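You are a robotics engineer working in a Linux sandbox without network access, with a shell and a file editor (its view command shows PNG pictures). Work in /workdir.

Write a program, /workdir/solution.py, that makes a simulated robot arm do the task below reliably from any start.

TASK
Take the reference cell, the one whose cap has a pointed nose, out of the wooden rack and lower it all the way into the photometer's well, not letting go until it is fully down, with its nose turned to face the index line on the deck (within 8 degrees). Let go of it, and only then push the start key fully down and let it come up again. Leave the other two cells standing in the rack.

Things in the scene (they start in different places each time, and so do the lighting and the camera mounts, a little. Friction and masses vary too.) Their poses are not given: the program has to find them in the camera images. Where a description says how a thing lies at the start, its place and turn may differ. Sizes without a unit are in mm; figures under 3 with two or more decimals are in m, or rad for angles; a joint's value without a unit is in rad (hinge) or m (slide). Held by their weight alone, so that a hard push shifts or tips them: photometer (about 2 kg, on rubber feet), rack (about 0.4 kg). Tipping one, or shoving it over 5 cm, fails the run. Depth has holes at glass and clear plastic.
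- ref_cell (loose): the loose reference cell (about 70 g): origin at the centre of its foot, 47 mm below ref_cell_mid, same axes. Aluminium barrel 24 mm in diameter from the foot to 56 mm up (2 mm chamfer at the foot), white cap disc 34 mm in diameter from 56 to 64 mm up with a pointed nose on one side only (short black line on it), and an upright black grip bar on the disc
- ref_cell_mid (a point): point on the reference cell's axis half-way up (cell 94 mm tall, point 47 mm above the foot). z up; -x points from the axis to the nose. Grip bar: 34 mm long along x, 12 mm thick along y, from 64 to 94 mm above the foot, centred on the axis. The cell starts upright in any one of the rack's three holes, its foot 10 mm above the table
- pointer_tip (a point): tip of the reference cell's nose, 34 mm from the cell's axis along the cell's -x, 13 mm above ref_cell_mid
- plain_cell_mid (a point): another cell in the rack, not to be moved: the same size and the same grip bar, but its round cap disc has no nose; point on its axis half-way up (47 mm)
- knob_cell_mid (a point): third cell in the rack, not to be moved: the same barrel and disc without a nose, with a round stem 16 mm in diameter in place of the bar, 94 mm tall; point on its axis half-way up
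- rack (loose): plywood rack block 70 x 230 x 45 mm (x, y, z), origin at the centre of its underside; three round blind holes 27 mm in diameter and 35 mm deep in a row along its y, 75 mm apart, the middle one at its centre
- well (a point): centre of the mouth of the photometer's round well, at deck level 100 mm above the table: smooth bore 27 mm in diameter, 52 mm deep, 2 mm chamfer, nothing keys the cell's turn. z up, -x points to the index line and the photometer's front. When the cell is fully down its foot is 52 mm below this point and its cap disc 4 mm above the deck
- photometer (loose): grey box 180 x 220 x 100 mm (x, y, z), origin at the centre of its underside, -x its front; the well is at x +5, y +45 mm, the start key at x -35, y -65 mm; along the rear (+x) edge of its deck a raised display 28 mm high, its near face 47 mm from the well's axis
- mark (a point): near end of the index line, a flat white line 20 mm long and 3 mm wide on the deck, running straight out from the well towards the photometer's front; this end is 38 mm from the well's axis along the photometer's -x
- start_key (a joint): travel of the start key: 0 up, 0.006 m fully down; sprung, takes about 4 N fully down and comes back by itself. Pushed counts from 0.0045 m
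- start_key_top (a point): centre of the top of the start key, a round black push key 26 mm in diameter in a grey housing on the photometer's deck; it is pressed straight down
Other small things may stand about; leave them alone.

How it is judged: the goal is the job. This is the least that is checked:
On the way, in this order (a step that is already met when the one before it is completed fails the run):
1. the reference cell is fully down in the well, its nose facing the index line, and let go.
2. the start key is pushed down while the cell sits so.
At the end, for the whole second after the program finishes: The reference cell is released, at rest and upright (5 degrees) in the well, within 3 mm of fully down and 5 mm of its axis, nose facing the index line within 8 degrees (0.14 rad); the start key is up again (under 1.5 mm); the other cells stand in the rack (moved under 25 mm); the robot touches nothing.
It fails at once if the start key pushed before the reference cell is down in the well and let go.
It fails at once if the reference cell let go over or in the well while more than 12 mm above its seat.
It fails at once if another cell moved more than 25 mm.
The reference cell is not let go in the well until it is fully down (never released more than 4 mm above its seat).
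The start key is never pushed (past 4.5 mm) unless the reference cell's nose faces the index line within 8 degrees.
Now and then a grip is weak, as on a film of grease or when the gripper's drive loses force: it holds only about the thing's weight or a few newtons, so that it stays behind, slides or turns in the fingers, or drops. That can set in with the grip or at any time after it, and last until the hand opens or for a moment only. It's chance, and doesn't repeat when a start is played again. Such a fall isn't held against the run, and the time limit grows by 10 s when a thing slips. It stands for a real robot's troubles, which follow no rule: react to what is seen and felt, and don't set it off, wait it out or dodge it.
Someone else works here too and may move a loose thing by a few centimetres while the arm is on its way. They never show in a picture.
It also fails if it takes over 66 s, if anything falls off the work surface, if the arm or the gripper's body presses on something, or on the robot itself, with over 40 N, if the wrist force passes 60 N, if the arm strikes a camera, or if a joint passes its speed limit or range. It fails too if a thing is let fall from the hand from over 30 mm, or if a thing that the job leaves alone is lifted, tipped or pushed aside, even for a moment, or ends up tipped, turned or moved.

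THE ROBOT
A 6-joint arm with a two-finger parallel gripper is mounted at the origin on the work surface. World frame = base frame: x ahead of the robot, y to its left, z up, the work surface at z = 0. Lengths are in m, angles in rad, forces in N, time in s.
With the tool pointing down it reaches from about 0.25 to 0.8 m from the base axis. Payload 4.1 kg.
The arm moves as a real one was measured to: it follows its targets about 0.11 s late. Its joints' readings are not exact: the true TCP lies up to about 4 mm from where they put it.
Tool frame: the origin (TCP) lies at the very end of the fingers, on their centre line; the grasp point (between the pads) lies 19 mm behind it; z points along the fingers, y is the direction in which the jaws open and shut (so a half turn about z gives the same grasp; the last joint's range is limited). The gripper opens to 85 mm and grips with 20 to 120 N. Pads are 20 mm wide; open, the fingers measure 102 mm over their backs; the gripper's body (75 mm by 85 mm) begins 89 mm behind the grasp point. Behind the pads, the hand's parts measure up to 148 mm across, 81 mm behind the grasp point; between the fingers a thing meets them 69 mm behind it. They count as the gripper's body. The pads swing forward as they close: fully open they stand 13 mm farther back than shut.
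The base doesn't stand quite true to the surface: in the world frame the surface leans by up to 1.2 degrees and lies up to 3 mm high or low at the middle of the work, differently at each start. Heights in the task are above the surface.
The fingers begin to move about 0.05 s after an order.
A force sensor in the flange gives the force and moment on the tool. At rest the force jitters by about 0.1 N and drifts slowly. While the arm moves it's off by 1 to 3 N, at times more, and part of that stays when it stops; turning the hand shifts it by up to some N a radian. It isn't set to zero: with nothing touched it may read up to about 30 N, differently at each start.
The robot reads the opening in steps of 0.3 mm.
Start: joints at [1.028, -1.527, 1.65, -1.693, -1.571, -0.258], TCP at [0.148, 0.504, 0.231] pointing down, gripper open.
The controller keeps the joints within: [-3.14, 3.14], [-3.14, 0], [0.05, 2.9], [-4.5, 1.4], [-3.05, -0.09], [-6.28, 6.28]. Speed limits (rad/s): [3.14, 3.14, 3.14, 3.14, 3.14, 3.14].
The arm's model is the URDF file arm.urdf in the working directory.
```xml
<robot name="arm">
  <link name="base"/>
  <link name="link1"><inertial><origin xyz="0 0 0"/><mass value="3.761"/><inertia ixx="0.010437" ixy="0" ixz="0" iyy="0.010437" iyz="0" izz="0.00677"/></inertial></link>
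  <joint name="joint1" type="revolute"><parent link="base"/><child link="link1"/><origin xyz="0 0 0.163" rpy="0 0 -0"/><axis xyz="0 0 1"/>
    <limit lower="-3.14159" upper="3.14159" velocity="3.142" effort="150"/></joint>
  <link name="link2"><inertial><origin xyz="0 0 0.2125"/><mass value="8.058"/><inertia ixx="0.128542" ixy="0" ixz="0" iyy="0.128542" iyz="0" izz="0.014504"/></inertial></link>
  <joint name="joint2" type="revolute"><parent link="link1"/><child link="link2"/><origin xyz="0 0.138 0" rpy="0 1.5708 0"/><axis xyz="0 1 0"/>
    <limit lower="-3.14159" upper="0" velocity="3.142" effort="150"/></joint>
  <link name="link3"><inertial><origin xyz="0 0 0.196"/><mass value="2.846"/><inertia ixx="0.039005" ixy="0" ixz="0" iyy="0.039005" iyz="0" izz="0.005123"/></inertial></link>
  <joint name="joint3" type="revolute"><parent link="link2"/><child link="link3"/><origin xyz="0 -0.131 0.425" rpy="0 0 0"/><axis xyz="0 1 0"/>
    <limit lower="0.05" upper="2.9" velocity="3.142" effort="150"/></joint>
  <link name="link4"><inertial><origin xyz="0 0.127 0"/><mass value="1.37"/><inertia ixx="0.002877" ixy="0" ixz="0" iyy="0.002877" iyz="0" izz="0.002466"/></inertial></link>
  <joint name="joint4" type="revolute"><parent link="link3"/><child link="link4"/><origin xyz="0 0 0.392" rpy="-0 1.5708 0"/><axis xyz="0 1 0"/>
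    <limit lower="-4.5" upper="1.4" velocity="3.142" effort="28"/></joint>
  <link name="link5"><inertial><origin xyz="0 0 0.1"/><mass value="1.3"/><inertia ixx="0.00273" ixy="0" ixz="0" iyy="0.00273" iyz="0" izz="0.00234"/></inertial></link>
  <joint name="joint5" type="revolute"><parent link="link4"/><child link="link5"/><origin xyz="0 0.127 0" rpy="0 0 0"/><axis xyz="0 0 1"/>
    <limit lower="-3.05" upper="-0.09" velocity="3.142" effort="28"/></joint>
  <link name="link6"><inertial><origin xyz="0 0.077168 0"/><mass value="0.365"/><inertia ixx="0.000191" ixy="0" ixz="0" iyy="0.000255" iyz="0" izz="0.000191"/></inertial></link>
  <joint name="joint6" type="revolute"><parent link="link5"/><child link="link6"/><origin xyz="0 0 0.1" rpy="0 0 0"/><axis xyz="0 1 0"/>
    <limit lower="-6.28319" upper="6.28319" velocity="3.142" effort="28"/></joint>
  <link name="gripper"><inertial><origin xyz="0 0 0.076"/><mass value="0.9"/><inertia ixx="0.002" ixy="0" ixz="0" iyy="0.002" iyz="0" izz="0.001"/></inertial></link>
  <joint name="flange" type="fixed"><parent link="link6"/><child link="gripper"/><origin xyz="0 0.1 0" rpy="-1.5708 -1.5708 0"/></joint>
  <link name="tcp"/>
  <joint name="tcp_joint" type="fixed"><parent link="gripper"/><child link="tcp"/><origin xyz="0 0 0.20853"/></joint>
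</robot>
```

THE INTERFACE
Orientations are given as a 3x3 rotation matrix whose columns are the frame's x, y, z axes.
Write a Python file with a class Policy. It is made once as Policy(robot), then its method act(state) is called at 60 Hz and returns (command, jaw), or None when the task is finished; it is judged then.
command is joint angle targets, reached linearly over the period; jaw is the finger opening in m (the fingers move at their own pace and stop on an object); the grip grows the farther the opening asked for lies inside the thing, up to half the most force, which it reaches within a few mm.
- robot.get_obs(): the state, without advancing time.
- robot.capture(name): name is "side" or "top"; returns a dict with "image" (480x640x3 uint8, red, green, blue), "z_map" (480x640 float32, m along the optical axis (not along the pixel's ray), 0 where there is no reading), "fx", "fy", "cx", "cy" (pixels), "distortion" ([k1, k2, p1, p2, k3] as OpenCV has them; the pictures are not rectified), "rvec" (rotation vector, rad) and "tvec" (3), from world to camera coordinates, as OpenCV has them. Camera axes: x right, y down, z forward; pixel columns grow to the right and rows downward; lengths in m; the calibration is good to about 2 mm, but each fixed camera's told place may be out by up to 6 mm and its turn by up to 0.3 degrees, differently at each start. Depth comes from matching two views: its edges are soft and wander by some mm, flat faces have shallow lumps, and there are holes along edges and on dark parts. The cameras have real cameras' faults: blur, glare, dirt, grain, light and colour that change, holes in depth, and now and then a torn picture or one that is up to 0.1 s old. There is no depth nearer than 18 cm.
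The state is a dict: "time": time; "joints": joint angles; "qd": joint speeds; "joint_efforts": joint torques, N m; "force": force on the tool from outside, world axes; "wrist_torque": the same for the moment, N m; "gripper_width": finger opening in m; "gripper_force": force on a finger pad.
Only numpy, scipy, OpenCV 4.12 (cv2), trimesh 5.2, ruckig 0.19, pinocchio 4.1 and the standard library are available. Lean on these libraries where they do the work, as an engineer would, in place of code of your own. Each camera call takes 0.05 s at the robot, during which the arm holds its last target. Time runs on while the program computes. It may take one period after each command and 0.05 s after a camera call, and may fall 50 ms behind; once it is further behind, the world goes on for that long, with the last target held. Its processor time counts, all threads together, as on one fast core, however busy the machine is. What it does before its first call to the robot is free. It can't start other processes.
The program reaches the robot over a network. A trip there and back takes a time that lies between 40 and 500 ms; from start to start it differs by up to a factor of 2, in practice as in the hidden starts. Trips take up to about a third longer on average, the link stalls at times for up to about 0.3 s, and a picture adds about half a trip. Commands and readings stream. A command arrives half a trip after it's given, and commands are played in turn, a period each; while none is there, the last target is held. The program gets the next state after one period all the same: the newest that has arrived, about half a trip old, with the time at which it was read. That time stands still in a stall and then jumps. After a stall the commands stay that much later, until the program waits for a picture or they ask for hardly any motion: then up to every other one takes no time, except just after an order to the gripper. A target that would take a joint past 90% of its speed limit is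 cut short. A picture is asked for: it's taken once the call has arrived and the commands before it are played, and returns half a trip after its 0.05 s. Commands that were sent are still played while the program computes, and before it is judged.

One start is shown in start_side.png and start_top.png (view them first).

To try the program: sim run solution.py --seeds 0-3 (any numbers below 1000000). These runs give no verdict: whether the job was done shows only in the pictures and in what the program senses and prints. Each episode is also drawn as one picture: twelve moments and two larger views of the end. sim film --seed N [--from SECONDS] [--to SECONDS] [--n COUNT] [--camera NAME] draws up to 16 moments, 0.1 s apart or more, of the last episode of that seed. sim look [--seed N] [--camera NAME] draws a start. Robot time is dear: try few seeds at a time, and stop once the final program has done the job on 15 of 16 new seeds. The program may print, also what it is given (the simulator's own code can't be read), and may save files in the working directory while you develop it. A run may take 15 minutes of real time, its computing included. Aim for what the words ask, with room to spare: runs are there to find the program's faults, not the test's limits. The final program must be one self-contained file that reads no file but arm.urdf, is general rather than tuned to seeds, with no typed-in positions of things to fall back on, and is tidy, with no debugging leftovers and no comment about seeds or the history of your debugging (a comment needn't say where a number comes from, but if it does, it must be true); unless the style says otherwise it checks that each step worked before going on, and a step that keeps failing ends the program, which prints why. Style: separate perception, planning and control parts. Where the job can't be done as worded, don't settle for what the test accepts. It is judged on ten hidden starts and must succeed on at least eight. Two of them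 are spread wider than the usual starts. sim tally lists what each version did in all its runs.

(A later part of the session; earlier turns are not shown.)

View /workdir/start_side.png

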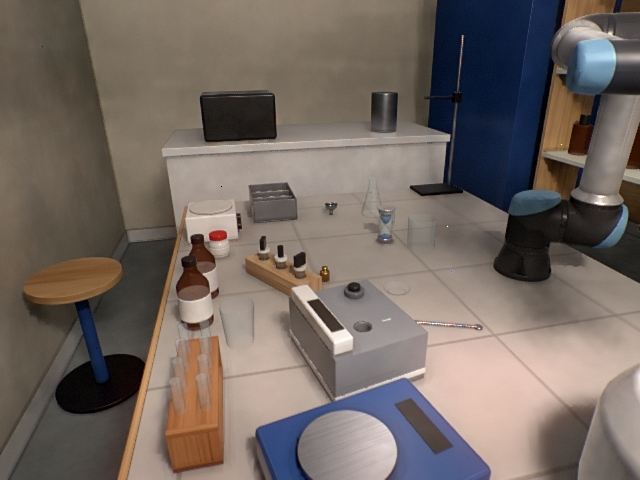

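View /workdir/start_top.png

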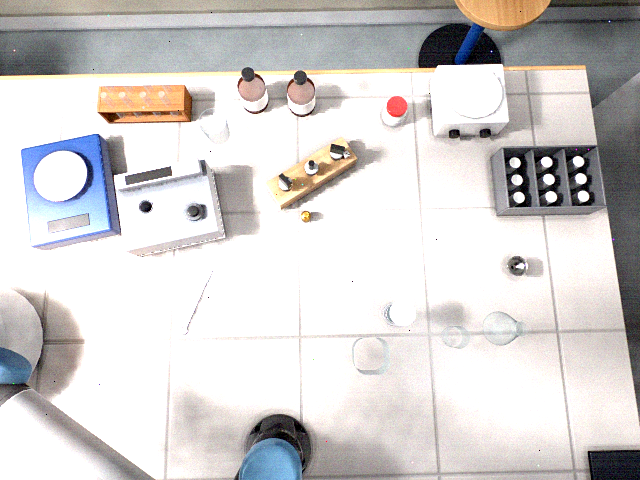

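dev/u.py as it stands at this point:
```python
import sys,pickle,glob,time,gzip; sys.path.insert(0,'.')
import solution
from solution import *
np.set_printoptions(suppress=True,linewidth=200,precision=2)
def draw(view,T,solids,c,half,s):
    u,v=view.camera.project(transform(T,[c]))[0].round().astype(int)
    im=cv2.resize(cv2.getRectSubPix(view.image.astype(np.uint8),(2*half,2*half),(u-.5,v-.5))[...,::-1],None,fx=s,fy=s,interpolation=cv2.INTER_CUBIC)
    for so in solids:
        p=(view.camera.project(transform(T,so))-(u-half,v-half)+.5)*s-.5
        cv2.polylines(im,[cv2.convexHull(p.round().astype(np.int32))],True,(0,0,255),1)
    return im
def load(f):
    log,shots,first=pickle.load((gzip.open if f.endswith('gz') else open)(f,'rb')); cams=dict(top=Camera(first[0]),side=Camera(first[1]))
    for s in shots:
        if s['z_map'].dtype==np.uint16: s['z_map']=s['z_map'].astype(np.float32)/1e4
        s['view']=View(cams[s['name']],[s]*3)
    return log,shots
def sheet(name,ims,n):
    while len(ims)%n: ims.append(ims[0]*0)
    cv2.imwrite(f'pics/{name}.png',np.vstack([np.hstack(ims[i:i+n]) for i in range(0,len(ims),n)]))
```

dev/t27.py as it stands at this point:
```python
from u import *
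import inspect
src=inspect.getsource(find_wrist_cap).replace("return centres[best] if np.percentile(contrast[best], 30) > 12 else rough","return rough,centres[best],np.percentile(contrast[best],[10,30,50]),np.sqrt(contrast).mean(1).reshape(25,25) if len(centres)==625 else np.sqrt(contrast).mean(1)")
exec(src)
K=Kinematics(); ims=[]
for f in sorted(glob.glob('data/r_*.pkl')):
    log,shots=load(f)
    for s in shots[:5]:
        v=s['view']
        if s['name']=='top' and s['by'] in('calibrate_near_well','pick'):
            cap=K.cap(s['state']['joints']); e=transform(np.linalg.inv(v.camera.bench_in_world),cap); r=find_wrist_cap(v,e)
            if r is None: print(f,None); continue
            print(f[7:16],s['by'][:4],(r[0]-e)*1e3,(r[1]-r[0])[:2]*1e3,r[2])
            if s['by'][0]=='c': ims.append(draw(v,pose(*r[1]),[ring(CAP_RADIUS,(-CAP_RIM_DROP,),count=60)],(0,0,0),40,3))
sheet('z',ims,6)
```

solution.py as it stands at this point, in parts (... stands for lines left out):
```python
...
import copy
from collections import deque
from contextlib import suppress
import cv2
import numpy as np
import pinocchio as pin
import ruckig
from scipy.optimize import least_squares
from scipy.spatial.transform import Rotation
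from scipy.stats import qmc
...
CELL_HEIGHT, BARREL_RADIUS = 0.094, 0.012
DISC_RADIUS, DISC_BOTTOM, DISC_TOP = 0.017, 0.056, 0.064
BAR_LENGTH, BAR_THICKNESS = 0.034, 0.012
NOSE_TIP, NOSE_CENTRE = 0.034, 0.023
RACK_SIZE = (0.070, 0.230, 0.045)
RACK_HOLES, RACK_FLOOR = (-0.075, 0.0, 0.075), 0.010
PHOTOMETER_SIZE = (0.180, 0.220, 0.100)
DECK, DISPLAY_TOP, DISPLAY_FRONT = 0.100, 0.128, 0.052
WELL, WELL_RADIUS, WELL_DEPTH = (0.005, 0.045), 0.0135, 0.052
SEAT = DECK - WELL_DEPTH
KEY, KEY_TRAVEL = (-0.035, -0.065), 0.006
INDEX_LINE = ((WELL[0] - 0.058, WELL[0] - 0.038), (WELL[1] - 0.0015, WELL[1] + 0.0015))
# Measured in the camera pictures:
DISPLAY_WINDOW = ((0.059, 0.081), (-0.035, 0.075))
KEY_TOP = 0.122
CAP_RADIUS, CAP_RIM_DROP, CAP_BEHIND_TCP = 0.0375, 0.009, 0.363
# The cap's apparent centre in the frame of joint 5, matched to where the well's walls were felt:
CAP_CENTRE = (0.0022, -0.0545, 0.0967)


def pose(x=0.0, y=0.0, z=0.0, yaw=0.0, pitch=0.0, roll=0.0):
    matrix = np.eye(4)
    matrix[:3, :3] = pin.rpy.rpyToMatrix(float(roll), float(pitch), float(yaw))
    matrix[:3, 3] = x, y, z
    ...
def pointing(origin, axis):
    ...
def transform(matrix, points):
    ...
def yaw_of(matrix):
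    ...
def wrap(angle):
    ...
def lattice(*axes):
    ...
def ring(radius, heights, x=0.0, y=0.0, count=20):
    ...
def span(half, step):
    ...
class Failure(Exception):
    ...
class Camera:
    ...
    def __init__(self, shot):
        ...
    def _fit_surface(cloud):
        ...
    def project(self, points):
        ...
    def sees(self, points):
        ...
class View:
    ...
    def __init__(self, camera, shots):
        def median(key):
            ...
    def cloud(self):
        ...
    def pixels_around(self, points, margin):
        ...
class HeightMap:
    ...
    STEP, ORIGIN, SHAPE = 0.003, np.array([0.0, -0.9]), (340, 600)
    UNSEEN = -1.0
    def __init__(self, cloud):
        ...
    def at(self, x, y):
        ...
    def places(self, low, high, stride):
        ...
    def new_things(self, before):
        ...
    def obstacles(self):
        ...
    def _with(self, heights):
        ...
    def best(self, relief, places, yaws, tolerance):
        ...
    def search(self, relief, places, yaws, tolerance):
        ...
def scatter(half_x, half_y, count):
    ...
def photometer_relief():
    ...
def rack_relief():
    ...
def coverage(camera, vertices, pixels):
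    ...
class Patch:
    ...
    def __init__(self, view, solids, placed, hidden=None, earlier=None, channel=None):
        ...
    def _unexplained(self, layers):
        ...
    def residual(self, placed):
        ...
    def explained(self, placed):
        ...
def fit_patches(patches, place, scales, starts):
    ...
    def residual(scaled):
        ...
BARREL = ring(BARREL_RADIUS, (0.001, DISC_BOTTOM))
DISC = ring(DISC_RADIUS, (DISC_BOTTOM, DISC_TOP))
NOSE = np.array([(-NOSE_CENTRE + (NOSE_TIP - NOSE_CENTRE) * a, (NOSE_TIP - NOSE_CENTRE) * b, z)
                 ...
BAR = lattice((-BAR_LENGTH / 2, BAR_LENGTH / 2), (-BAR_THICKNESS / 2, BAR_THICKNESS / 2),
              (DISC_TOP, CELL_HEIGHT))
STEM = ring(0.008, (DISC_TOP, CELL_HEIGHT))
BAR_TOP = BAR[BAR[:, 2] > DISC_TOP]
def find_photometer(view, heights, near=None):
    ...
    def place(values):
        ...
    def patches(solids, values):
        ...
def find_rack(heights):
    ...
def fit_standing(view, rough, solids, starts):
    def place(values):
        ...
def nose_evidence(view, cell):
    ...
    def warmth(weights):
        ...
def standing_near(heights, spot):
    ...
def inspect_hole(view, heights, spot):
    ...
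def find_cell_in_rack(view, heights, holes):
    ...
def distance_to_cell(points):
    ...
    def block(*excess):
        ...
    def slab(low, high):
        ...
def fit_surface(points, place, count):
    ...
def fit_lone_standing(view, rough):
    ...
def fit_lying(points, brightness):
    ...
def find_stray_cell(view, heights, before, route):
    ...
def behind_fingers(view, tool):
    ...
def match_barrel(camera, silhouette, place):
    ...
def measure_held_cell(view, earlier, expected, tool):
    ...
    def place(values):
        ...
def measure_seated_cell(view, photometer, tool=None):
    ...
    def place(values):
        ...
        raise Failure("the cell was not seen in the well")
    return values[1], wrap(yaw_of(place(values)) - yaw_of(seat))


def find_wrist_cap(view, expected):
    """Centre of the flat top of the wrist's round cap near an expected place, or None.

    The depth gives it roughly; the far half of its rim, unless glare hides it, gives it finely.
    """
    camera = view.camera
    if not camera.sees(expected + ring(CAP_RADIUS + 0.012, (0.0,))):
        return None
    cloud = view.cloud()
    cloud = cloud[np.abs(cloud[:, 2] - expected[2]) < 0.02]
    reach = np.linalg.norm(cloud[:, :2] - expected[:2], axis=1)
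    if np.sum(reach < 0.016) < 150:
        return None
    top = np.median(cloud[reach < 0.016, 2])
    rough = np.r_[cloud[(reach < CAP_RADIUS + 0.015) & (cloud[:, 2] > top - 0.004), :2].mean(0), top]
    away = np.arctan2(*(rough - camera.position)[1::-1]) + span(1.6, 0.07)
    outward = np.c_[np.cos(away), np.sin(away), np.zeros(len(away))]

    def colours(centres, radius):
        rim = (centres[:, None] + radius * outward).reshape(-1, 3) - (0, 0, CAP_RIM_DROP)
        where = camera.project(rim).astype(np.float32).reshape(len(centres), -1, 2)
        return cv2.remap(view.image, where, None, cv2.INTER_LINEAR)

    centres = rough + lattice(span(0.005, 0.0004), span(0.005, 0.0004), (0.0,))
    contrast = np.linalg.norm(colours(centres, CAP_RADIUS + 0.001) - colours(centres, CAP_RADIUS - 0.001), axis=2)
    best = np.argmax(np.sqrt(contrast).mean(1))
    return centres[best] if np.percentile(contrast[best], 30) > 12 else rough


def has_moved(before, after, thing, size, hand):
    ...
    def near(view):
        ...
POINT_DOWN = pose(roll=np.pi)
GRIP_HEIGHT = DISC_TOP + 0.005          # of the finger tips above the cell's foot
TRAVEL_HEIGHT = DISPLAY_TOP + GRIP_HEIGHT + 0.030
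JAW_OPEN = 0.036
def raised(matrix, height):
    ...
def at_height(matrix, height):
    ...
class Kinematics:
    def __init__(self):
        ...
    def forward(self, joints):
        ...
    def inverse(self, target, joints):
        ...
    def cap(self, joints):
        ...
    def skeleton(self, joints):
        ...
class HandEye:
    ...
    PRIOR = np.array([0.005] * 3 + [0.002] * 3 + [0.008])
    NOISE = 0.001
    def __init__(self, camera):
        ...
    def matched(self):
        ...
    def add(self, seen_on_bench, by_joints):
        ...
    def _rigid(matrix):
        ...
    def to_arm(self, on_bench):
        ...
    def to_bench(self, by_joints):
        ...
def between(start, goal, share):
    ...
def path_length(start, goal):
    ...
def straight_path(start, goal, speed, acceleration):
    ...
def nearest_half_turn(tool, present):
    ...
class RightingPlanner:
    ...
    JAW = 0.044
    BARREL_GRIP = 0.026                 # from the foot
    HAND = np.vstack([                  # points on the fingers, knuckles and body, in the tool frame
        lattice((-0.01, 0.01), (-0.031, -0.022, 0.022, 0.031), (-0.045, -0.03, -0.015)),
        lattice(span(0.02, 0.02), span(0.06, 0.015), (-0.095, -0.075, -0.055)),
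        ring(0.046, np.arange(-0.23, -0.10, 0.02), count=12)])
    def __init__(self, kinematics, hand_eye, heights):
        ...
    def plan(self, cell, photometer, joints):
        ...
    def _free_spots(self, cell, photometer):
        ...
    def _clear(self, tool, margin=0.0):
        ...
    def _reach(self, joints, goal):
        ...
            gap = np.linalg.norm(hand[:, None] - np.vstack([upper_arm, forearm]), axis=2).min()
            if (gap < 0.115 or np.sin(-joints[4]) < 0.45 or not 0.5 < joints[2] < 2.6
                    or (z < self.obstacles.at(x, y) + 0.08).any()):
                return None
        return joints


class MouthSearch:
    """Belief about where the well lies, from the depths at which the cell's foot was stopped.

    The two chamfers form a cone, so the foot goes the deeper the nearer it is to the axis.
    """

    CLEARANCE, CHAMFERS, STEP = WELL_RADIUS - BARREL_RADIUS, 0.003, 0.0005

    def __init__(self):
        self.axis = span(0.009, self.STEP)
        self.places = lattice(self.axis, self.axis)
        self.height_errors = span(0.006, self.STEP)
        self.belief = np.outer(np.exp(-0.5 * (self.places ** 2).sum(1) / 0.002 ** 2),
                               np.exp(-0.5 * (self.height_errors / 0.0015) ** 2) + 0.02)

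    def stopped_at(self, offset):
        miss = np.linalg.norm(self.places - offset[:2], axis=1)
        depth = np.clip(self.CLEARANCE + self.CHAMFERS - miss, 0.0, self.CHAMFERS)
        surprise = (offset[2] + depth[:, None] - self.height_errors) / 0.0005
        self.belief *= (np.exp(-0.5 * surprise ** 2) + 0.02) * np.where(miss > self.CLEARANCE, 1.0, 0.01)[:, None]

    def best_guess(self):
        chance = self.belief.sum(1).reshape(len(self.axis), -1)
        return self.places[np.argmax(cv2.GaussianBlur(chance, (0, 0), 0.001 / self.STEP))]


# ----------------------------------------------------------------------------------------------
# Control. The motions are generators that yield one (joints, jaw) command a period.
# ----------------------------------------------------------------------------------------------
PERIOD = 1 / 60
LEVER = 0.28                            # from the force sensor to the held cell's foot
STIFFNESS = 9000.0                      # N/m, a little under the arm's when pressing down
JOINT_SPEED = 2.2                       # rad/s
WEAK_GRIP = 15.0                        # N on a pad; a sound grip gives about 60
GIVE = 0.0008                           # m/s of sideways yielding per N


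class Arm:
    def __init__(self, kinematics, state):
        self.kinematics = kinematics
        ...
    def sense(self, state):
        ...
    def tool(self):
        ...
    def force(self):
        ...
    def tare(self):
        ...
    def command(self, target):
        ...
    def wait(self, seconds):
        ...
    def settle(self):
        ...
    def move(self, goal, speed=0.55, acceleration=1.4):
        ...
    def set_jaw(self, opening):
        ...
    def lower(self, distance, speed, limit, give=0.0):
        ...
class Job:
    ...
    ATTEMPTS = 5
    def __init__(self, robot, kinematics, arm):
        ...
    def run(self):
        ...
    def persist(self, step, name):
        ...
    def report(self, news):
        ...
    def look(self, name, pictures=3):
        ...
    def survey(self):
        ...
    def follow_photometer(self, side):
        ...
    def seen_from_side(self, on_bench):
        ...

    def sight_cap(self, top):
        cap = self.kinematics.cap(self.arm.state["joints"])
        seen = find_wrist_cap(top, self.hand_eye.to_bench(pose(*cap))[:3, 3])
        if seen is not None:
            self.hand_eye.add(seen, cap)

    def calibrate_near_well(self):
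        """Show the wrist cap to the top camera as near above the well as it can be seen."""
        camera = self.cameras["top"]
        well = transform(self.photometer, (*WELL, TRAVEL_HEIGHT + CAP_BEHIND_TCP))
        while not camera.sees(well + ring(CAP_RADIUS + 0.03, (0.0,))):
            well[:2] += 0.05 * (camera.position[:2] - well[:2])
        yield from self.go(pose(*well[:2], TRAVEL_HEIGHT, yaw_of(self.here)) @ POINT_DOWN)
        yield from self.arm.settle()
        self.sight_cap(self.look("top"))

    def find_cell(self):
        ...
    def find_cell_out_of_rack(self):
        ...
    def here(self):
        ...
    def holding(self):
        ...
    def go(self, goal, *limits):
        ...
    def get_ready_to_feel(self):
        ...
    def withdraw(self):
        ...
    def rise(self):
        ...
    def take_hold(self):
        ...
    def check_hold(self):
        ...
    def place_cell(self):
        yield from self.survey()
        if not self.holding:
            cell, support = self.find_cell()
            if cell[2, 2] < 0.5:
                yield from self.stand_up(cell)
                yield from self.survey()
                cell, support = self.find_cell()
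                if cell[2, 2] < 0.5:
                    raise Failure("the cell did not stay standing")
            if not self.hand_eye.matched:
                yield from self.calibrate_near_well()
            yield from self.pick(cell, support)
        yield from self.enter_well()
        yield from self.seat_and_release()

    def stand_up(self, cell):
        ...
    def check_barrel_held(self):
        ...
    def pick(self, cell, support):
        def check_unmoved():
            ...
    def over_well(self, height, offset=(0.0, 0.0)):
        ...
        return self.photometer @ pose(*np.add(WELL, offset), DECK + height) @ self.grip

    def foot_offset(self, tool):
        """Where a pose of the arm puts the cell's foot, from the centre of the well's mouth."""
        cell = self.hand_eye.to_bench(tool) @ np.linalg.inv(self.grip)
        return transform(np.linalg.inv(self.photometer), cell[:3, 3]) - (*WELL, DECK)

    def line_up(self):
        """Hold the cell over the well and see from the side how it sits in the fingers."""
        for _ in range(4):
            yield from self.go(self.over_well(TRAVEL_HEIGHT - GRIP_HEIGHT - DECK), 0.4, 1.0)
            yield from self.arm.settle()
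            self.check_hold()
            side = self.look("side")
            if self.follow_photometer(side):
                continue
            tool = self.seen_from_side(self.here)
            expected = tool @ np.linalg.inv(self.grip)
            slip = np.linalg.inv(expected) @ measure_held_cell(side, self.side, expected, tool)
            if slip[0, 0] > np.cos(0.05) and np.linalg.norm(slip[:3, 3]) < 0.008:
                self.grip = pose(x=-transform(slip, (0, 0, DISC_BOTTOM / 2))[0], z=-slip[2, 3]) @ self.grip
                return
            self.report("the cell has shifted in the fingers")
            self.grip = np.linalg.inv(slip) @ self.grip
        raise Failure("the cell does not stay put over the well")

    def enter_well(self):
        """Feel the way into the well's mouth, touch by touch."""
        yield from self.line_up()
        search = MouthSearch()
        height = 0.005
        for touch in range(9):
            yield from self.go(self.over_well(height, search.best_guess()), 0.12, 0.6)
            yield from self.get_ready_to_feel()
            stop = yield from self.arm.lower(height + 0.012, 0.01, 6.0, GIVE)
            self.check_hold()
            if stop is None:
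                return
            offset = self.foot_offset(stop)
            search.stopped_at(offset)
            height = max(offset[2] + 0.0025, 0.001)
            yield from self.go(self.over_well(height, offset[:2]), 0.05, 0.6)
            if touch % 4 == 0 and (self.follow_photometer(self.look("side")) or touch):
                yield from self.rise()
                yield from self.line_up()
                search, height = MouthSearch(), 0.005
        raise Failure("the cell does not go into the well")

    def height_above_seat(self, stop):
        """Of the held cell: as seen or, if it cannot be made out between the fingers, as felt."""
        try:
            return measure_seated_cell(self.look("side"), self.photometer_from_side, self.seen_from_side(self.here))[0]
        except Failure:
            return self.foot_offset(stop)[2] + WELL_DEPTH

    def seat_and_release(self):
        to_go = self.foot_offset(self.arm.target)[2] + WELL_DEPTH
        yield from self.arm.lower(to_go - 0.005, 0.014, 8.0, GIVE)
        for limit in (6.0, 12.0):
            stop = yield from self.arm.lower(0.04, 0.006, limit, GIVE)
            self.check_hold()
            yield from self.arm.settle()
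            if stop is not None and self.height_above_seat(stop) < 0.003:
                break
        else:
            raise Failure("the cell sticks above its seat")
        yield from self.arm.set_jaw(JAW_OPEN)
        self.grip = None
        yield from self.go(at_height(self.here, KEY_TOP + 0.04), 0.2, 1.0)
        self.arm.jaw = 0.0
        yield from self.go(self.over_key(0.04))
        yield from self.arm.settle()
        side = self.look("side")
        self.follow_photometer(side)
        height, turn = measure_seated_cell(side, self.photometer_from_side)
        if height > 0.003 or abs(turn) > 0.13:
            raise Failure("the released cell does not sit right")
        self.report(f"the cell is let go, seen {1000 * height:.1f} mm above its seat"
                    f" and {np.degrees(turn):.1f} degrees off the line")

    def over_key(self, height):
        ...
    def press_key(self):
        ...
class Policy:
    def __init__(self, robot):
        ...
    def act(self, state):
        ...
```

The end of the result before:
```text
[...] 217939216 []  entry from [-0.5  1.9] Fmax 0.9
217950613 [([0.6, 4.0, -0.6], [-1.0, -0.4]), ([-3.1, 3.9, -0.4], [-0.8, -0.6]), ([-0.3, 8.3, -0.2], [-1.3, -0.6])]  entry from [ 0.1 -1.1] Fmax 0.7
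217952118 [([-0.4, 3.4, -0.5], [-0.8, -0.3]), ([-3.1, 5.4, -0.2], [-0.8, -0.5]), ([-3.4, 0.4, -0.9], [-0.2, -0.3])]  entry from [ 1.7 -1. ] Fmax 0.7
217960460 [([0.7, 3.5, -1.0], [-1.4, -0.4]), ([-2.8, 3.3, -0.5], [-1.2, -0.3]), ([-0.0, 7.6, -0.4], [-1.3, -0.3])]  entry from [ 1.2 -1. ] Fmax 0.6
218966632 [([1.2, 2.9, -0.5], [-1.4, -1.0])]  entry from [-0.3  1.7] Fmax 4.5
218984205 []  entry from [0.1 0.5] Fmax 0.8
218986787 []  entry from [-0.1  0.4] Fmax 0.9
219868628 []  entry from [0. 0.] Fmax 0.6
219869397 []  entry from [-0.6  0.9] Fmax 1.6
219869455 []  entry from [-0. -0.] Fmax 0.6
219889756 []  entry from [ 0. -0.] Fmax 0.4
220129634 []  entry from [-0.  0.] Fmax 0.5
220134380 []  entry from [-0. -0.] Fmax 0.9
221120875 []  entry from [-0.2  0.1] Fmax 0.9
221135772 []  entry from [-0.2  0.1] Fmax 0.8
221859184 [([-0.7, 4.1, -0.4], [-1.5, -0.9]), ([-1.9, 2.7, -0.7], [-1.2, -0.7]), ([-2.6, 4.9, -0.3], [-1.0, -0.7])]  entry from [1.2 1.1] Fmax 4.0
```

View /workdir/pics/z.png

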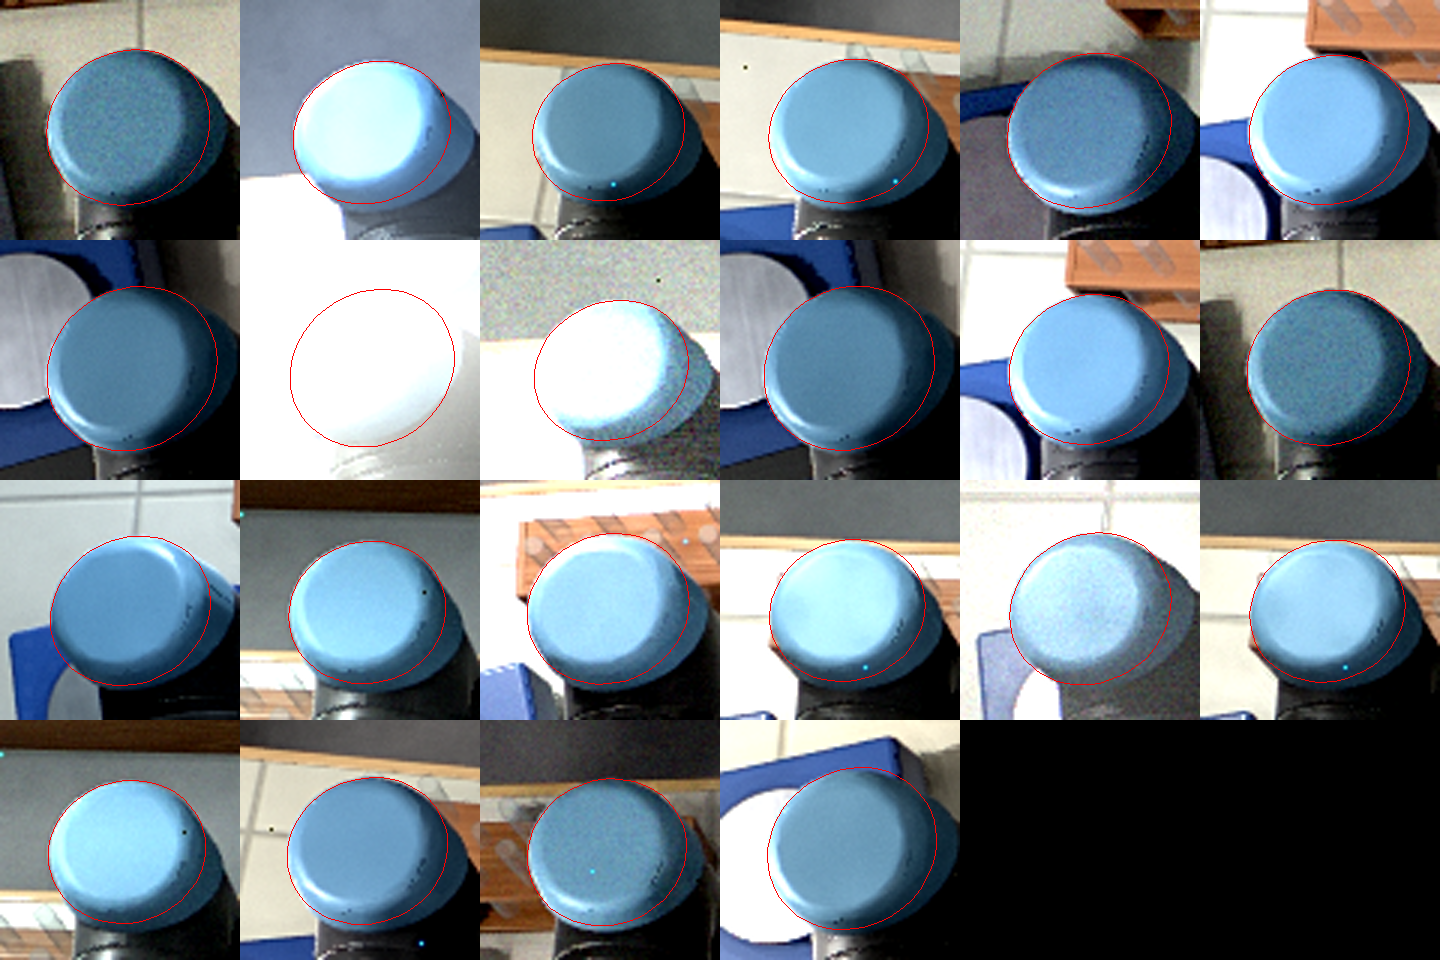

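```bash
cd /workdir && cat > dev/t29.py <<'E'
from u import *
import inspect
src=inspect.getsource(find_wrist_cap).replace("return centres[best] if np.percentile(contrast[best], 30) > 12 else rough","return rough,centres[best],np.percentile(contrast[best],[10,30,50])")
exec(src)
K=Kinematics(); A=[];B=[];Yw=[]
for f in sorted(glob.glob('data/r_*.pkl')):
    log,shots=load(f)
    for s in shots:
        v=s['view']
        if s['name']=='top' and s['by'] in('calibrate_near_well','pick'):
            cap=K.cap(s['state']['joints']); e=transform(np.linalg.inv(v.camera.bench_in_world),cap); r=find_wrist_cap(v,e)
            if r is None or r[2][1]<15: continue
            d=r[0]-v.camera.position; A.append(d[:2]/-d[2]); B.append((r[1]-r[0])[:2]*1e3)
    lu=[s for s in shots if s['by']=='line_up']; se=[s for s in shots if s['by'] in('seat_and_release','height_above_seat') and s['grip'] is not None]
    if se:
        s=[x for x in lu if x['state']['time']<se[0]['state']['time']][-1]; e=se[0]
        sv=[x for x in shots if x['by']=='survey' and x['name']=='side' and x['state']['time']<s['state']['time']][-1]
        tool=s['PS']@np.linalg.inv(s['P'])@s['here']; ex=tool@np.linalg.inv(s['grip'])
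        slip=np.linalg.inv(ex)@measure_held_cell(s['view'],sv['view'],ex,tool)
        g=pose(x=-transform(slip,(0,0,DISC_BOTTOM/2))[0],z=-slip[2,3])@s['grip']
        fo=(transform(np.linalg.inv(e['P']),(e['here']@np.linalg.inv(g))[:3,3])-(*WELL,SEAT))*1e3
        d=transform(np.linalg.inv(s['PS']),s['view'].camera.position)-(*WELL,DECK+.08); d/=np.linalg.norm(d)
        print(f[7:16],fo,d,'along',(fo@d).round(1),'across',fo-(fo@d)*d)
A=np.array(A);B=np.array(B)
for X in (np.c_[A.ravel()],np.c_[A.ravel(),np.tile(np.eye(2),(len(A),1))]):
    c=np.linalg.lstsq(X,B.ravel(),rcond=None)[0]; r=(B.ravel()-X@c).reshape(-1,2); print(c,r.std(0),r.mean(0),np.sort(np.linalg.norm(r,axis=1))[-6:])
print(A.min(0),A.max(0))
E
python dev/t29.py
```

```text
217687977 [ 1.15 -2.51 -1.77] [0.02 0.91 0.41] along -3.0 across [ 1.22  0.21 -0.53]
217939216 [ 1.12 -2.77 -1.64] [-0.02  0.89  0.46] along -3.2 across [ 1.05  0.09 -0.13]
217950613 [ 1.47 -3.39 -2.1 ] [-0.04  0.89  0.45] along -4.0 across [ 1.32  0.2  -0.29]
217952118 [ 0.83 -4.19 -1.08] [0.03 0.89 0.45] along -4.2 across [ 0.97 -0.43  0.8 ]
217960460 [ 0.71 -3.36 -1.3 ] [0.19 0.88 0.43] along -3.4 across [ 1.37 -0.38  0.17]
218966632 [-0.09 -2.89 -2.23] [0.14 0.86 0.49] along -3.6 across [ 0.42  0.2  -0.47]
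218984205 [ 0.86 -0.6  -0.83] [0.32 0.83 0.46] along -0.6 across [ 1.05 -0.1  -0.55]
218986787 [ 0.67 -0.45 -0.37] [0.46 0.76 0.45] along -0.2 across [ 0.76 -0.3  -0.28]
219868628 [0.27 0.37 0.24] [0.25 0.87 0.43] along 0.5 across [ 0.15 -0.06  0.03]
219869397 [ 0.72 -0.78 -0.96] [0.01 0.9  0.43] along -1.1 across [ 0.72  0.22 -0.47]
219869455 [ 0.28 -0.87 -0.23] [-0.08  0.89  0.44] along -0.9 across [ 0.21 -0.07  0.17]
219889756 [ 1.15 -0.09 -5.97] [0.1  0.87 0.48] along -2.8 across [ 1.45  2.37 -4.62]
220129634 [ 0.44 -0.79 -0.2 ] [-0.08  0.89  0.45] along -0.8 across [ 0.38 -0.05  0.16]
220134380 [ 0.15  0.42 -0.58] [0.25 0.87 0.43] along 0.2 across [ 0.11  0.29 -0.64]
221120875 [-0.05  0.12 -0.22] [0.26 0.87 0.42] along -0.0 across [-0.05  0.12 -0.22]
221135772 [1.11 0.42 0.38] [-0.09  0.91  0.4 ] along 0.4 across [1.15 0.02 0.2 ]
221859184 [ 1.28 -3.52 -2.57] [0.15 0.89 0.43] along -4.0 across [ 1.89  0.09 -0.85]
[6.61] [0.55 0.72] [ 0.16 -0.15] [1.29 1.33 1.33 1.65 1.91 3.45]
[ 6.23  0.3  -0.11] [0.57 0.69] [0. 0.] [1.17 1.17 1.29 1.55 1.75 3.47]
[ 0.05 -0.37] [0.6  0.55]
```

```bash
cd /workdir && cp solution.py dev/before_search.py && python - <<'E'
exec(open('dev/ed.py').read())
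rep('''CAP_RADIUS, CAP_RIM_DROP, CAP_BEHIND_TCP = 0.0375, 0.009, 0.363
''','''CAP_RADIUS, CAP_RIM_DROP, CAP_BEHIND_TCP = 0.0375, 0.009, 0.363
CAP_DEPTH_BIAS = 0.0066                 # towards the camera, times the tangent of the angle of view
''')
rep('''    The depth gives it roughly; the far half of its rim, unless glare hides it, gives it finely.
''','''    It is the mean of what the depth gives and what the far half of the rim gives, unless glare hides that.
''')
between('    rough = np.r_[cloud[(reach < CAP_RADIUS','    outward = np.c_','''    by_depth = np.r_[cloud[(reach < CAP_RADIUS + 0.015) & (cloud[:, 2] > top - 0.004), :2].mean(0), top]
    sight = by_depth - camera.position
    by_depth[:2] += CAP_DEPTH_BIAS * sight[:2] / abs(sight[2])
    away = np.arctan2(sight[1], sight[0]) + span(1.6, 0.07)
''')
rep("centres = rough + lattice(span(0.005, 0.0004), span(0.005, 0.0004), (0.0,))","centres = by_depth + lattice(span(0.002, 0.0004), span(0.002, 0.0004), (0.0,))")
rep("return centres[best] if np.percentile(contrast[best], 30) > 12 else rough","return (by_depth + centres[best]) / 2 if np.percentile(contrast[best], 30) > 12 else by_depth")
between('class MouthSearch:','# ------','''class MouthSearch:
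    """Belief about where the well's mouth lies, from the places at which the cell's foot was stopped.

    The side camera has lined the cell up, so what error is left lies mostly along its line of sight.
    That line slopes, and so the height of the first touch tells how far along it the well is.
    """

    CLEARANCE, CHAMFERS, STEP = WELL_RADIUS - BARREL_RADIUS, 0.0025, 0.0005

    def __init__(self, sight):
        self.axis = span(0.011, self.STEP)
        self.mouths = lattice(self.axis, self.axis, span(0.007, self.STEP))
        along = self.mouths @ sight / np.linalg.norm(sight)
        across = np.sqrt(np.maximum((self.mouths ** 2).sum(1) - along ** 2, 0))
        self.belief = self._bell(along, 0.0035) * (self._bell(across, 0.001) + 0.02 * self._bell(across, 0.003))

    @staticmethod
    def _bell(error, spread):
        return np.exp(-0.5 * (error / spread) ** 2)

    def stopped_at(self, offset):
        """Near the axis the foot would have slid in; farther out it rests on the chamfers or the deck."""
        miss = np.linalg.norm(self.mouths[:, :2] - offset[:2], axis=1)
        depth = np.clip(self.CLEARANCE + self.CHAMFERS - miss, 0.0, self.CHAMFERS)
        would_stop = np.interp(depth, (0.0, 0.001, self.CHAMFERS), (1.0, 0.3, 0.003))
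        self.belief *= would_stop * (self._bell(self.mouths[:, 2] - depth - offset[2], 0.0006) + 0.02)

    def best_guess(self):
        chance = self.belief.reshape(len(self.axis), len(self.axis), -1).sum(2)
        chance = cv2.GaussianBlur(chance, (0, 0), self.CLEARANCE / self.STEP)
        return self.axis[list(np.unravel_index(np.argmax(chance), chance.shape))]


''')
between('    def line_up(self):','    def height_above_seat','''    def line_up(self):
        """Hold the cell over the well and see from the side how it sits. Tells whether anything had moved."""
        for look in range(4):
            yield from self.go(self.over_well(TRAVEL_HEIGHT - GRIP_HEIGHT - DECK), 0.4, 1.0)
            yield from self.arm.settle()
            self.check_hold()
            side = self.look("side")
            if self.follow_photometer(side):
                continue
            tool = self.seen_from_side(self.here)
            expected = tool @ np.linalg.inv(self.grip)
            slip = np.linalg.inv(expected) @ measure_held_cell(side, self.side, expected, tool)
            if slip[0, 0] > np.cos(0.05) and np.linalg.norm(slip[:3, 3]) < 0.008:
                self.grip = pose(x=-transform(slip, (0, 0, DISC_BOTTOM / 2))[0], z=-slip[2, 3]) @ self.grip
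                return look > 0
            self.report("the cell has shifted in the fingers")
            self.grip = np.linalg.inv(slip) @ self.grip
        raise Failure("the cell does not stay put over the well")

    def enter_well(self):
        """Feel the way into the well's mouth, touch by touch."""
        yield from self.line_up()
        sight = transform(np.linalg.inv(self.photometer_from_side), self.side.camera.position) - (*WELL, DECK)
        search, height = MouthSearch(sight), 0.005
        for touch in range(12):
            yield from self.go(self.over_well(height, search.best_guess()), 0.12, 0.6)
            yield from self.get_ready_to_feel()
            stop = yield from self.arm.lower(height + 0.012, 0.01, 6.0, GIVE)
            self.check_hold()
            if stop is None:
                return
            offset = self.foot_offset(stop)
            search.stopped_at(offset)
            height = max(offset[2] + 0.0025, 0.001)
            yield from self.go(self.over_well(height, offset[:2]), 0.05, 0.6)
            moved = touch % 4 == 0 and self.follow_photometer(self.look("side"))
            if moved or touch % 4 == 3:
                yield from self.rise()
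                if (yield from self.line_up()) or moved:
                    search = MouthSearch(sight)
                height = 0.005
        raise Failure("the cell does not go into the well")

''')
save()
E
awk 'length>120' solution.py
cat > dev/t30.py <<'E'
from u import *
import before_search as old
rng=np.random.default_rng(0); d=np.array([.15,.89,.43])
t=time.process_time(); m=MouthSearch(d); m.stopped_at(np.array([0,0,-.003])); print(m.best_guess()*1e3,time.process_time()-t)
for name,sa,sc in (('usual',.0025,.0008),('along',.005,.001),('any',.002,.003)):
  for cls in (lambda:old.MouthSearch(),lambda:MouthSearch(d)):
    rng=np.random.default_rng(0); N=[]
    for k in range(150):
        w=d*rng.normal()*sa+rng.normal(size=3)*sc; s=cls(); cap=rng.uniform(.0022,.0034)
        for n in range(14):
            g=s.best_guess(); miss=np.linalg.norm(g-w[:2])
            if miss<cap: break
            s.stopped_at(np.r_[g,w[2]-.0003-np.clip(.0038-miss,0,.001)*.7+rng.normal()*.00015])
        N.append(n)
    print(name,np.bincount(N))
E
python dev/t30.py
```

```text
[-0.5 -4. ] 0.010887117000000002
usual [105   8  10  16   9   0   2]
usual [108  38   2   1   0   1]
along [61 19 10 15  6  2  3  2  6  7  6  2  2  9]
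along [71 59 13  1  0  1  0  0  1  2  0  0  0  2]
any [43 12 14 24 17  7  7  4  4  2  5  1  2  8]
any [43 27 13 11 13 11  8  4  6  2  0  2  1  9]
```

```bash
cd /workdir && cat dev/test.py > dev/testaim.py && cat >> dev/testaim.py <<'E'
_ew=Job.enter_well
def ew(s):
    b=0.005 if s.photometer[1,3]>0.16 else -0.005
    print('bias',b,s.photometer[:2,3]*1e3)
    s.hand_eye.correction[1,3]+=b
    yield from _ew(s)
Job.enter_well=ew
E
sim run dev/testaim.py --seeds 201-203
```

```text
seed 201: ran (35.32 s, 2.44 s of it while the program computed)
  peaks (forces smoothed over 0.04 s; joint_speed as a share of its limit): {'wrist_N': 16.87, 'joint_speed': 0.43}
  printed:
    0.0   inspect_hole [-0.19, 0.0]
    0.0   inspect_hole [0.29, 0.69]
    0.0   inspect_hole [0.26, -0.01]
    4.2   find_wrist_cap [ 4.4  3.  -0.9]
    7.0   find_wrist_cap [-1.  -0.6 -0.5]
    bias -0.005 [580.5  74.8]
    14.9   measure_held_cell (array([ 2., -0.,  3.]), np.float64(0.1), 'F', 61)
    17.5   stop [ 0.2 -0.   2.5] [-1.5  0.4  8.4]
    24.6   stop [  0.7   3.8 -49.1] [-1.9  0.1  7.8]
    24.8   measure_seated_cell [1.1 0. ]
    27.3   measure_seated_cell [ 0.3 -1.4]
    27.3 s: the cell is let go, seen 0.3 mm above its seat and -1.4 degrees off the line
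    30.6   stop 0.1249 [-0.5  0.1  1.1]
    31.7   stop 0.1189 [-4.   0.9  9.2]
    33.1   stop 0.125 [-0.4  0.1  1.2]
    33.1 s: the key went down 6.0 mm and is up again
    33.9 /workdir/data/r_222149712.pkl
seed 202: ran (47.84 s, 3.42 s of it while the program computed)
  peaks (forces smoothed over 0.04 s; joint_speed as a share of its limit): {'wrist_N': 18.4, 'joint_speed': 0.7}
  printed:
    0.0   inspect_hole [-0.24, -0.02]
    0.0   inspect_hole [0.43, 0.17]
    0.0   inspect_hole [0.48, 0.8]
    4.0   find_wrist_cap [2.7 1.  3.7]
    6.6   find_wrist_cap [ 0.4 -2.2  0.1]
    11.3   grip force 33.3 10.2
    12.6 s: placing the cell: the cell has slipped out of the fingers
    12.6   grip force 0.0 0.0
    15.2   inspect_hole [-0.24, -0.0]
    15.2   inspect_hole [0.45, 0.1]
    15.2   inspect_hole [0.44, 0.78]
    19.5   find_wrist_cap [ 0.4 -0.4 -0.1]
    bias 0.005 [479.4 171.9]
    27.4   measure_held_cell (array([ 0.,  0., -3.]), np.float64(-0.2), 'F', 61)
    30.3   stop [ 0.2 -0.  -2.9] [-2.1 -0.5  9.4]
    37.2   stop [ -1.6  -4.7 -54.6] [-1.9 -0.3  8.2]
    37.4   measure_seated_cell [0.4 0. ]
    39.8   measure_seated_cell [ 1.2 -0.5]
    39.8 s: the cell is let go, seen 1.2 mm above its seat and -0.5 degrees off the line
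    43.3   stop 0.1234 [-0.7 -0.   1.1]
    44.3   stop 0.1179 [-5.3  0.  10.1]
    45.7   stop 0.1241 [-0.5 -0.   1.2]
    45.7 s: the key went down 5.5 mm and is up again
    46.5 /workdir/data/r_222184466.pkl
seed 203: ran (42.8 s, 3.32 s of it while the program computed)
  peaks (forces smoothed over 0.04 s; joint_speed as a share of its limit): {'wrist_N': 21.31, 'joint_speed': 0.4}; upsets: ['photometer was moved 23 mm at 17.8 s']
  printed:
    0.0   inspect_hole [0.36, 0.64]
    0.0   inspect_hole [0.35, -0.03]
    0.0   inspect_hole [-0.2, -0.06]
    4.5   find_wrist_cap [0.4 6.7 5.2]
    7.5   find_wrist_cap [ 0.6  2.1 -2.8]
    bias 0.005 [484.8 170.9]
    16.0   measure_held_cell (array([-2.4,  0. , -1.2]), np.float64(0.5), 'F', 61)
    19.1   stop [ 0.1  0.1 -3.3] [-1.4 -0.2  8.3]
    19.4 s: the photometer has been moved
    21.4   measure_held_cell (array([ 0.2,  0. , -0. ]), np.float64(0.0), 'F', 61)
    24.9   stop [ 0.1  0.1 -3.5] [-1.5 -0.9  7.4]
    31.4   stop [ -0.5  -4.6 -55.3] [-1.3 -1.   8.1]
    31.6   measure_seated_cell [-0.4  0. ]
    34.1   measure_seated_cell [-0.5  0.3]
    34.1 s: the cell is let go, seen -0.5 mm above its seat and 0.3 degrees off the line
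    37.7   stop 0.1219 [-0.5 -0.1  1.3]
    38.8   stop 0.1159 [-5.3 -0.7 11.5]
    40.4   stop 0.1221 [-0.5 -0.1  1.4]
    40.4 s: the key went down 6.0 mm and is up again
    41.4 /workdir/data/r_222158874.pkl
seed 201 drawn, picture: /workdir/pics/film_61_201.png
seed 202 drawn, picture: /workdir/pics/film_61_202.png
seed 203 drawn, picture: /workdir/pics/film_61_203.png
3 run
```

```bash
cd /workdir && sim run solution.py --seeds 300-303
```

```text
seed 300: ran (38.04 s, 2.67 s of it while the program computed)
  peaks (forces smoothed over 0.04 s; joint_speed as a share of its limit): {'wrist_N': 21.73, 'joint_speed': 0.49}; upsets: ['photometer was moved 15 mm at 16.1 s']
  printed:
    17.8 s: the photometer has been moved
    29.8 s: the cell is let go, seen 0.5 mm above its seat and 2.2 degrees off the line
    35.8 s: the key went down 6.1 mm and is up again
seed 301: ran (33.26 s, 2.48 s of it while the program computed)
  peaks (forces smoothed over 0.04 s; joint_speed as a share of its limit): {'wrist_N': 15.94, 'joint_speed': 0.51}; upsets: ['photometer was moved 23 mm at 3.8 s']
  printed:
    14.1 s: the photometer has been moved
    25.3 s: the cell is let go, seen 1.8 mm above its seat and 4.6 degrees off the line
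    31.1 s: the key went down 6.0 mm and is up again
seed 302: ran (35.33 s, 2.39 s of it while the program computed)
  peaks (forces smoothed over 0.04 s; joint_speed as a share of its limit): {'wrist_N': 16.79, 'joint_speed': 0.48}; upsets: ['photometer was moved 35 mm at 4.2 s']
  printed:
    15.8 s: the photometer has been moved
    26.9 s: the cell is let go, seen 1.2 mm above its seat and -7.2 degrees off the line
    33.2 s: the key went down 6.0 mm and is up again
seed 303: ran (34.09 s, 2.9 s of it while the program computed)
  peaks (forces smoothed over 0.04 s; joint_speed as a share of its limit): {'wrist_N': 15.52, 'joint_speed': 0.7}
  printed:
    26.3 s: the cell is let go, seen 0.5 mm above its seat and 0.0 degrees off the line
    31.9 s: the key went down 5.8 mm and is up again
seed 300 drawn, picture: /workdir/pics/film_65_300.png
seed 301 drawn, picture: /workdir/pics/film_65_301.png
seed 302 drawn, picture: /workdir/pics/film_65_302.png
seed 303 drawn, picture: /workdir/pics/film_65_303.png
4 run
```

```bash
cd /workdir && cat dev/test.py > dev/testend.py && cat >> dev/testend.py <<'E'
def run(s):
    yield from s.persist(s.place_cell,'p')
    yield from s.rise()
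    yield from s.survey()
Job.run=run
E
sim run dev/testend.py --seeds 301-302
```

```text
seed 301: ran (30.31 s, 1.6 s of it while the program computed)
  peaks (forces smoothed over 0.04 s; joint_speed as a share of its limit): {'wrist_N': 10.02, 'joint_speed': 0.51}; upsets: ['photometer was moved 23 mm at 2.9 s']
  printed:
    0.0   inspect_hole [0.31, 0.02]
    0.0   inspect_hole [-0.33, 0.01]
    0.0   inspect_hole [0.26, 0.64]
    3.3   find_wrist_cap [ 2.9 -3.5  0.5]
    5.9   find_wrist_cap [ 0.3 -2.8  0.5]
    13.1 s: the photometer has been moved
    14.2   measure_held_cell (array([-1.6, -0. , -0.8]), np.float64(0.3), 'F', 61)
    21.4   stop [  1.3  -0.1 -52.2] [-2.1 -0.1  7.5]
    21.5   measure_seated_cell [1.1 0. ]
    24.0   measure_seated_cell [1.5 5.8]
    24.0 s: the cell is let go, seen 1.5 mm above its seat and 5.8 degrees off the line
    27.8 /workdir/data/r_222411219.pkl
seed 302: ran (32.39 s, 2.1 s of it while the program computed)
  peaks (forces smoothed over 0.04 s; joint_speed as a share of its limit): {'wrist_N': 10.58, 'joint_speed': 0.48}; upsets: ['photometer was moved 35 mm at 3.0 s']
  printed:
    0.0   inspect_hole [0.36, 0.78]
    0.0   inspect_hole [-0.11, 0.02]
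    0.0   inspect_hole [0.3, 0.04]
    3.5   find_wrist_cap [ 7.5 -0.4 -4. ]
    6.5   find_wrist_cap [ 0.9 -0.2  0.3]
    14.6 s: the photometer has been moved
    16.0   measure_held_cell (array([ 1.7,  0. , -0.6]), np.float64(0.0), 'F', 62)
    23.8   stop [ -0.5  -0.1 -52.2] [-1.3 -0.2  7.7]
    23.9   measure_seated_cell [1.1 0. ]
    26.3   measure_seated_cell [ 1.2 -7.3]
    26.3 s: the cell is let go, seen 1.2 mm above its seat and -7.3 degrees off the line
    29.9 /workdir/data/r_222411852.pkl
seed 301 drawn, picture: /workdir/pics/film_67_301.png
seed 302 drawn, picture: /workdir/pics/film_67_302.png
2 run
```

```bash
cd /workdir && cat > dev/t31.py <<'E'
from u import *
ims=[]
LINE=lattice(*INDEX_LINE,(DECK-SEAT,))-(*WELL,0)
for f in sys.argv[1:]:
    log,shots=load(f)
    t=shots[-2]; v=t['view']; P=find_photometer(v,HeightMap(v.cloud())); seat=P@pose(*WELL,SEAT)
    c,q=fit_standing(v,seat,[NOSE,DISC,BAR,BAR_TOP],lattice((0.,),(0.,),span(.2,.1)))
    d=np.linalg.inv(seat)@c; print('top: yaw',np.degrees(yaw_of(d)),d[:3,3]*1e3,q,'P yaw',np.degrees(yaw_of(P)),'believed',np.degrees(yaw_of(t['P'])))
    ims.append(draw(v,seat,[NOSE,DISC,BAR_TOP,LINE],(-.015,0,.064),30,8))
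    for s in ([x for x in shots if x['by']=='seat_and_release'][-1],shots[-1]):
        v=s['view']; PS=find_photometer(v,HeightMap(v.cloud()),P)
        print('  side',np.array(measure_seated_cell(v,s['PS']))*(1e3,57.3),np.array(measure_seated_cell(v,PS))*(1e3,57.3),(np.linalg.inv(s['PS'])@PS)[:3,3]*1e3)
        ims.append(draw(v,s['PS']@pose(*WELL,SEAT),[NOSE,DISC,BAR,LINE],(-.015,0,.07),40,6))
sheet('z',ims,3)
E
python dev/t31.py data/r_222411219.pkl data/r_222411852.pkl
```

View /workdir/pics/z.png

```text
top: yaw -5.256879605625648 [ 2.1  -1.68  0.  ] 0.31307610443340034 P yaw 14.694186949651375 believed 14.557344624352595
  side [1.52 5.77] [1.62 5.73] [-0.15  0.12  0.  ]
  side [1.53 6.23] [1.61 6.2 ] [-0.18  0.1   0.  ]
top: yaw -7.108967981798659 [-0.67 -2.41  0.  ] 0.4394562893105639 P yaw 1.7414252591185742 believed 1.516964232482755
  side [ 1.19 -7.3 ] [ 1.21 -7.27] [-0.31  0.04  0.  ]
  side [ 1.22 -7.42] [ 1.2  -7.32] [-0.32 -0.01  0.  ]
```

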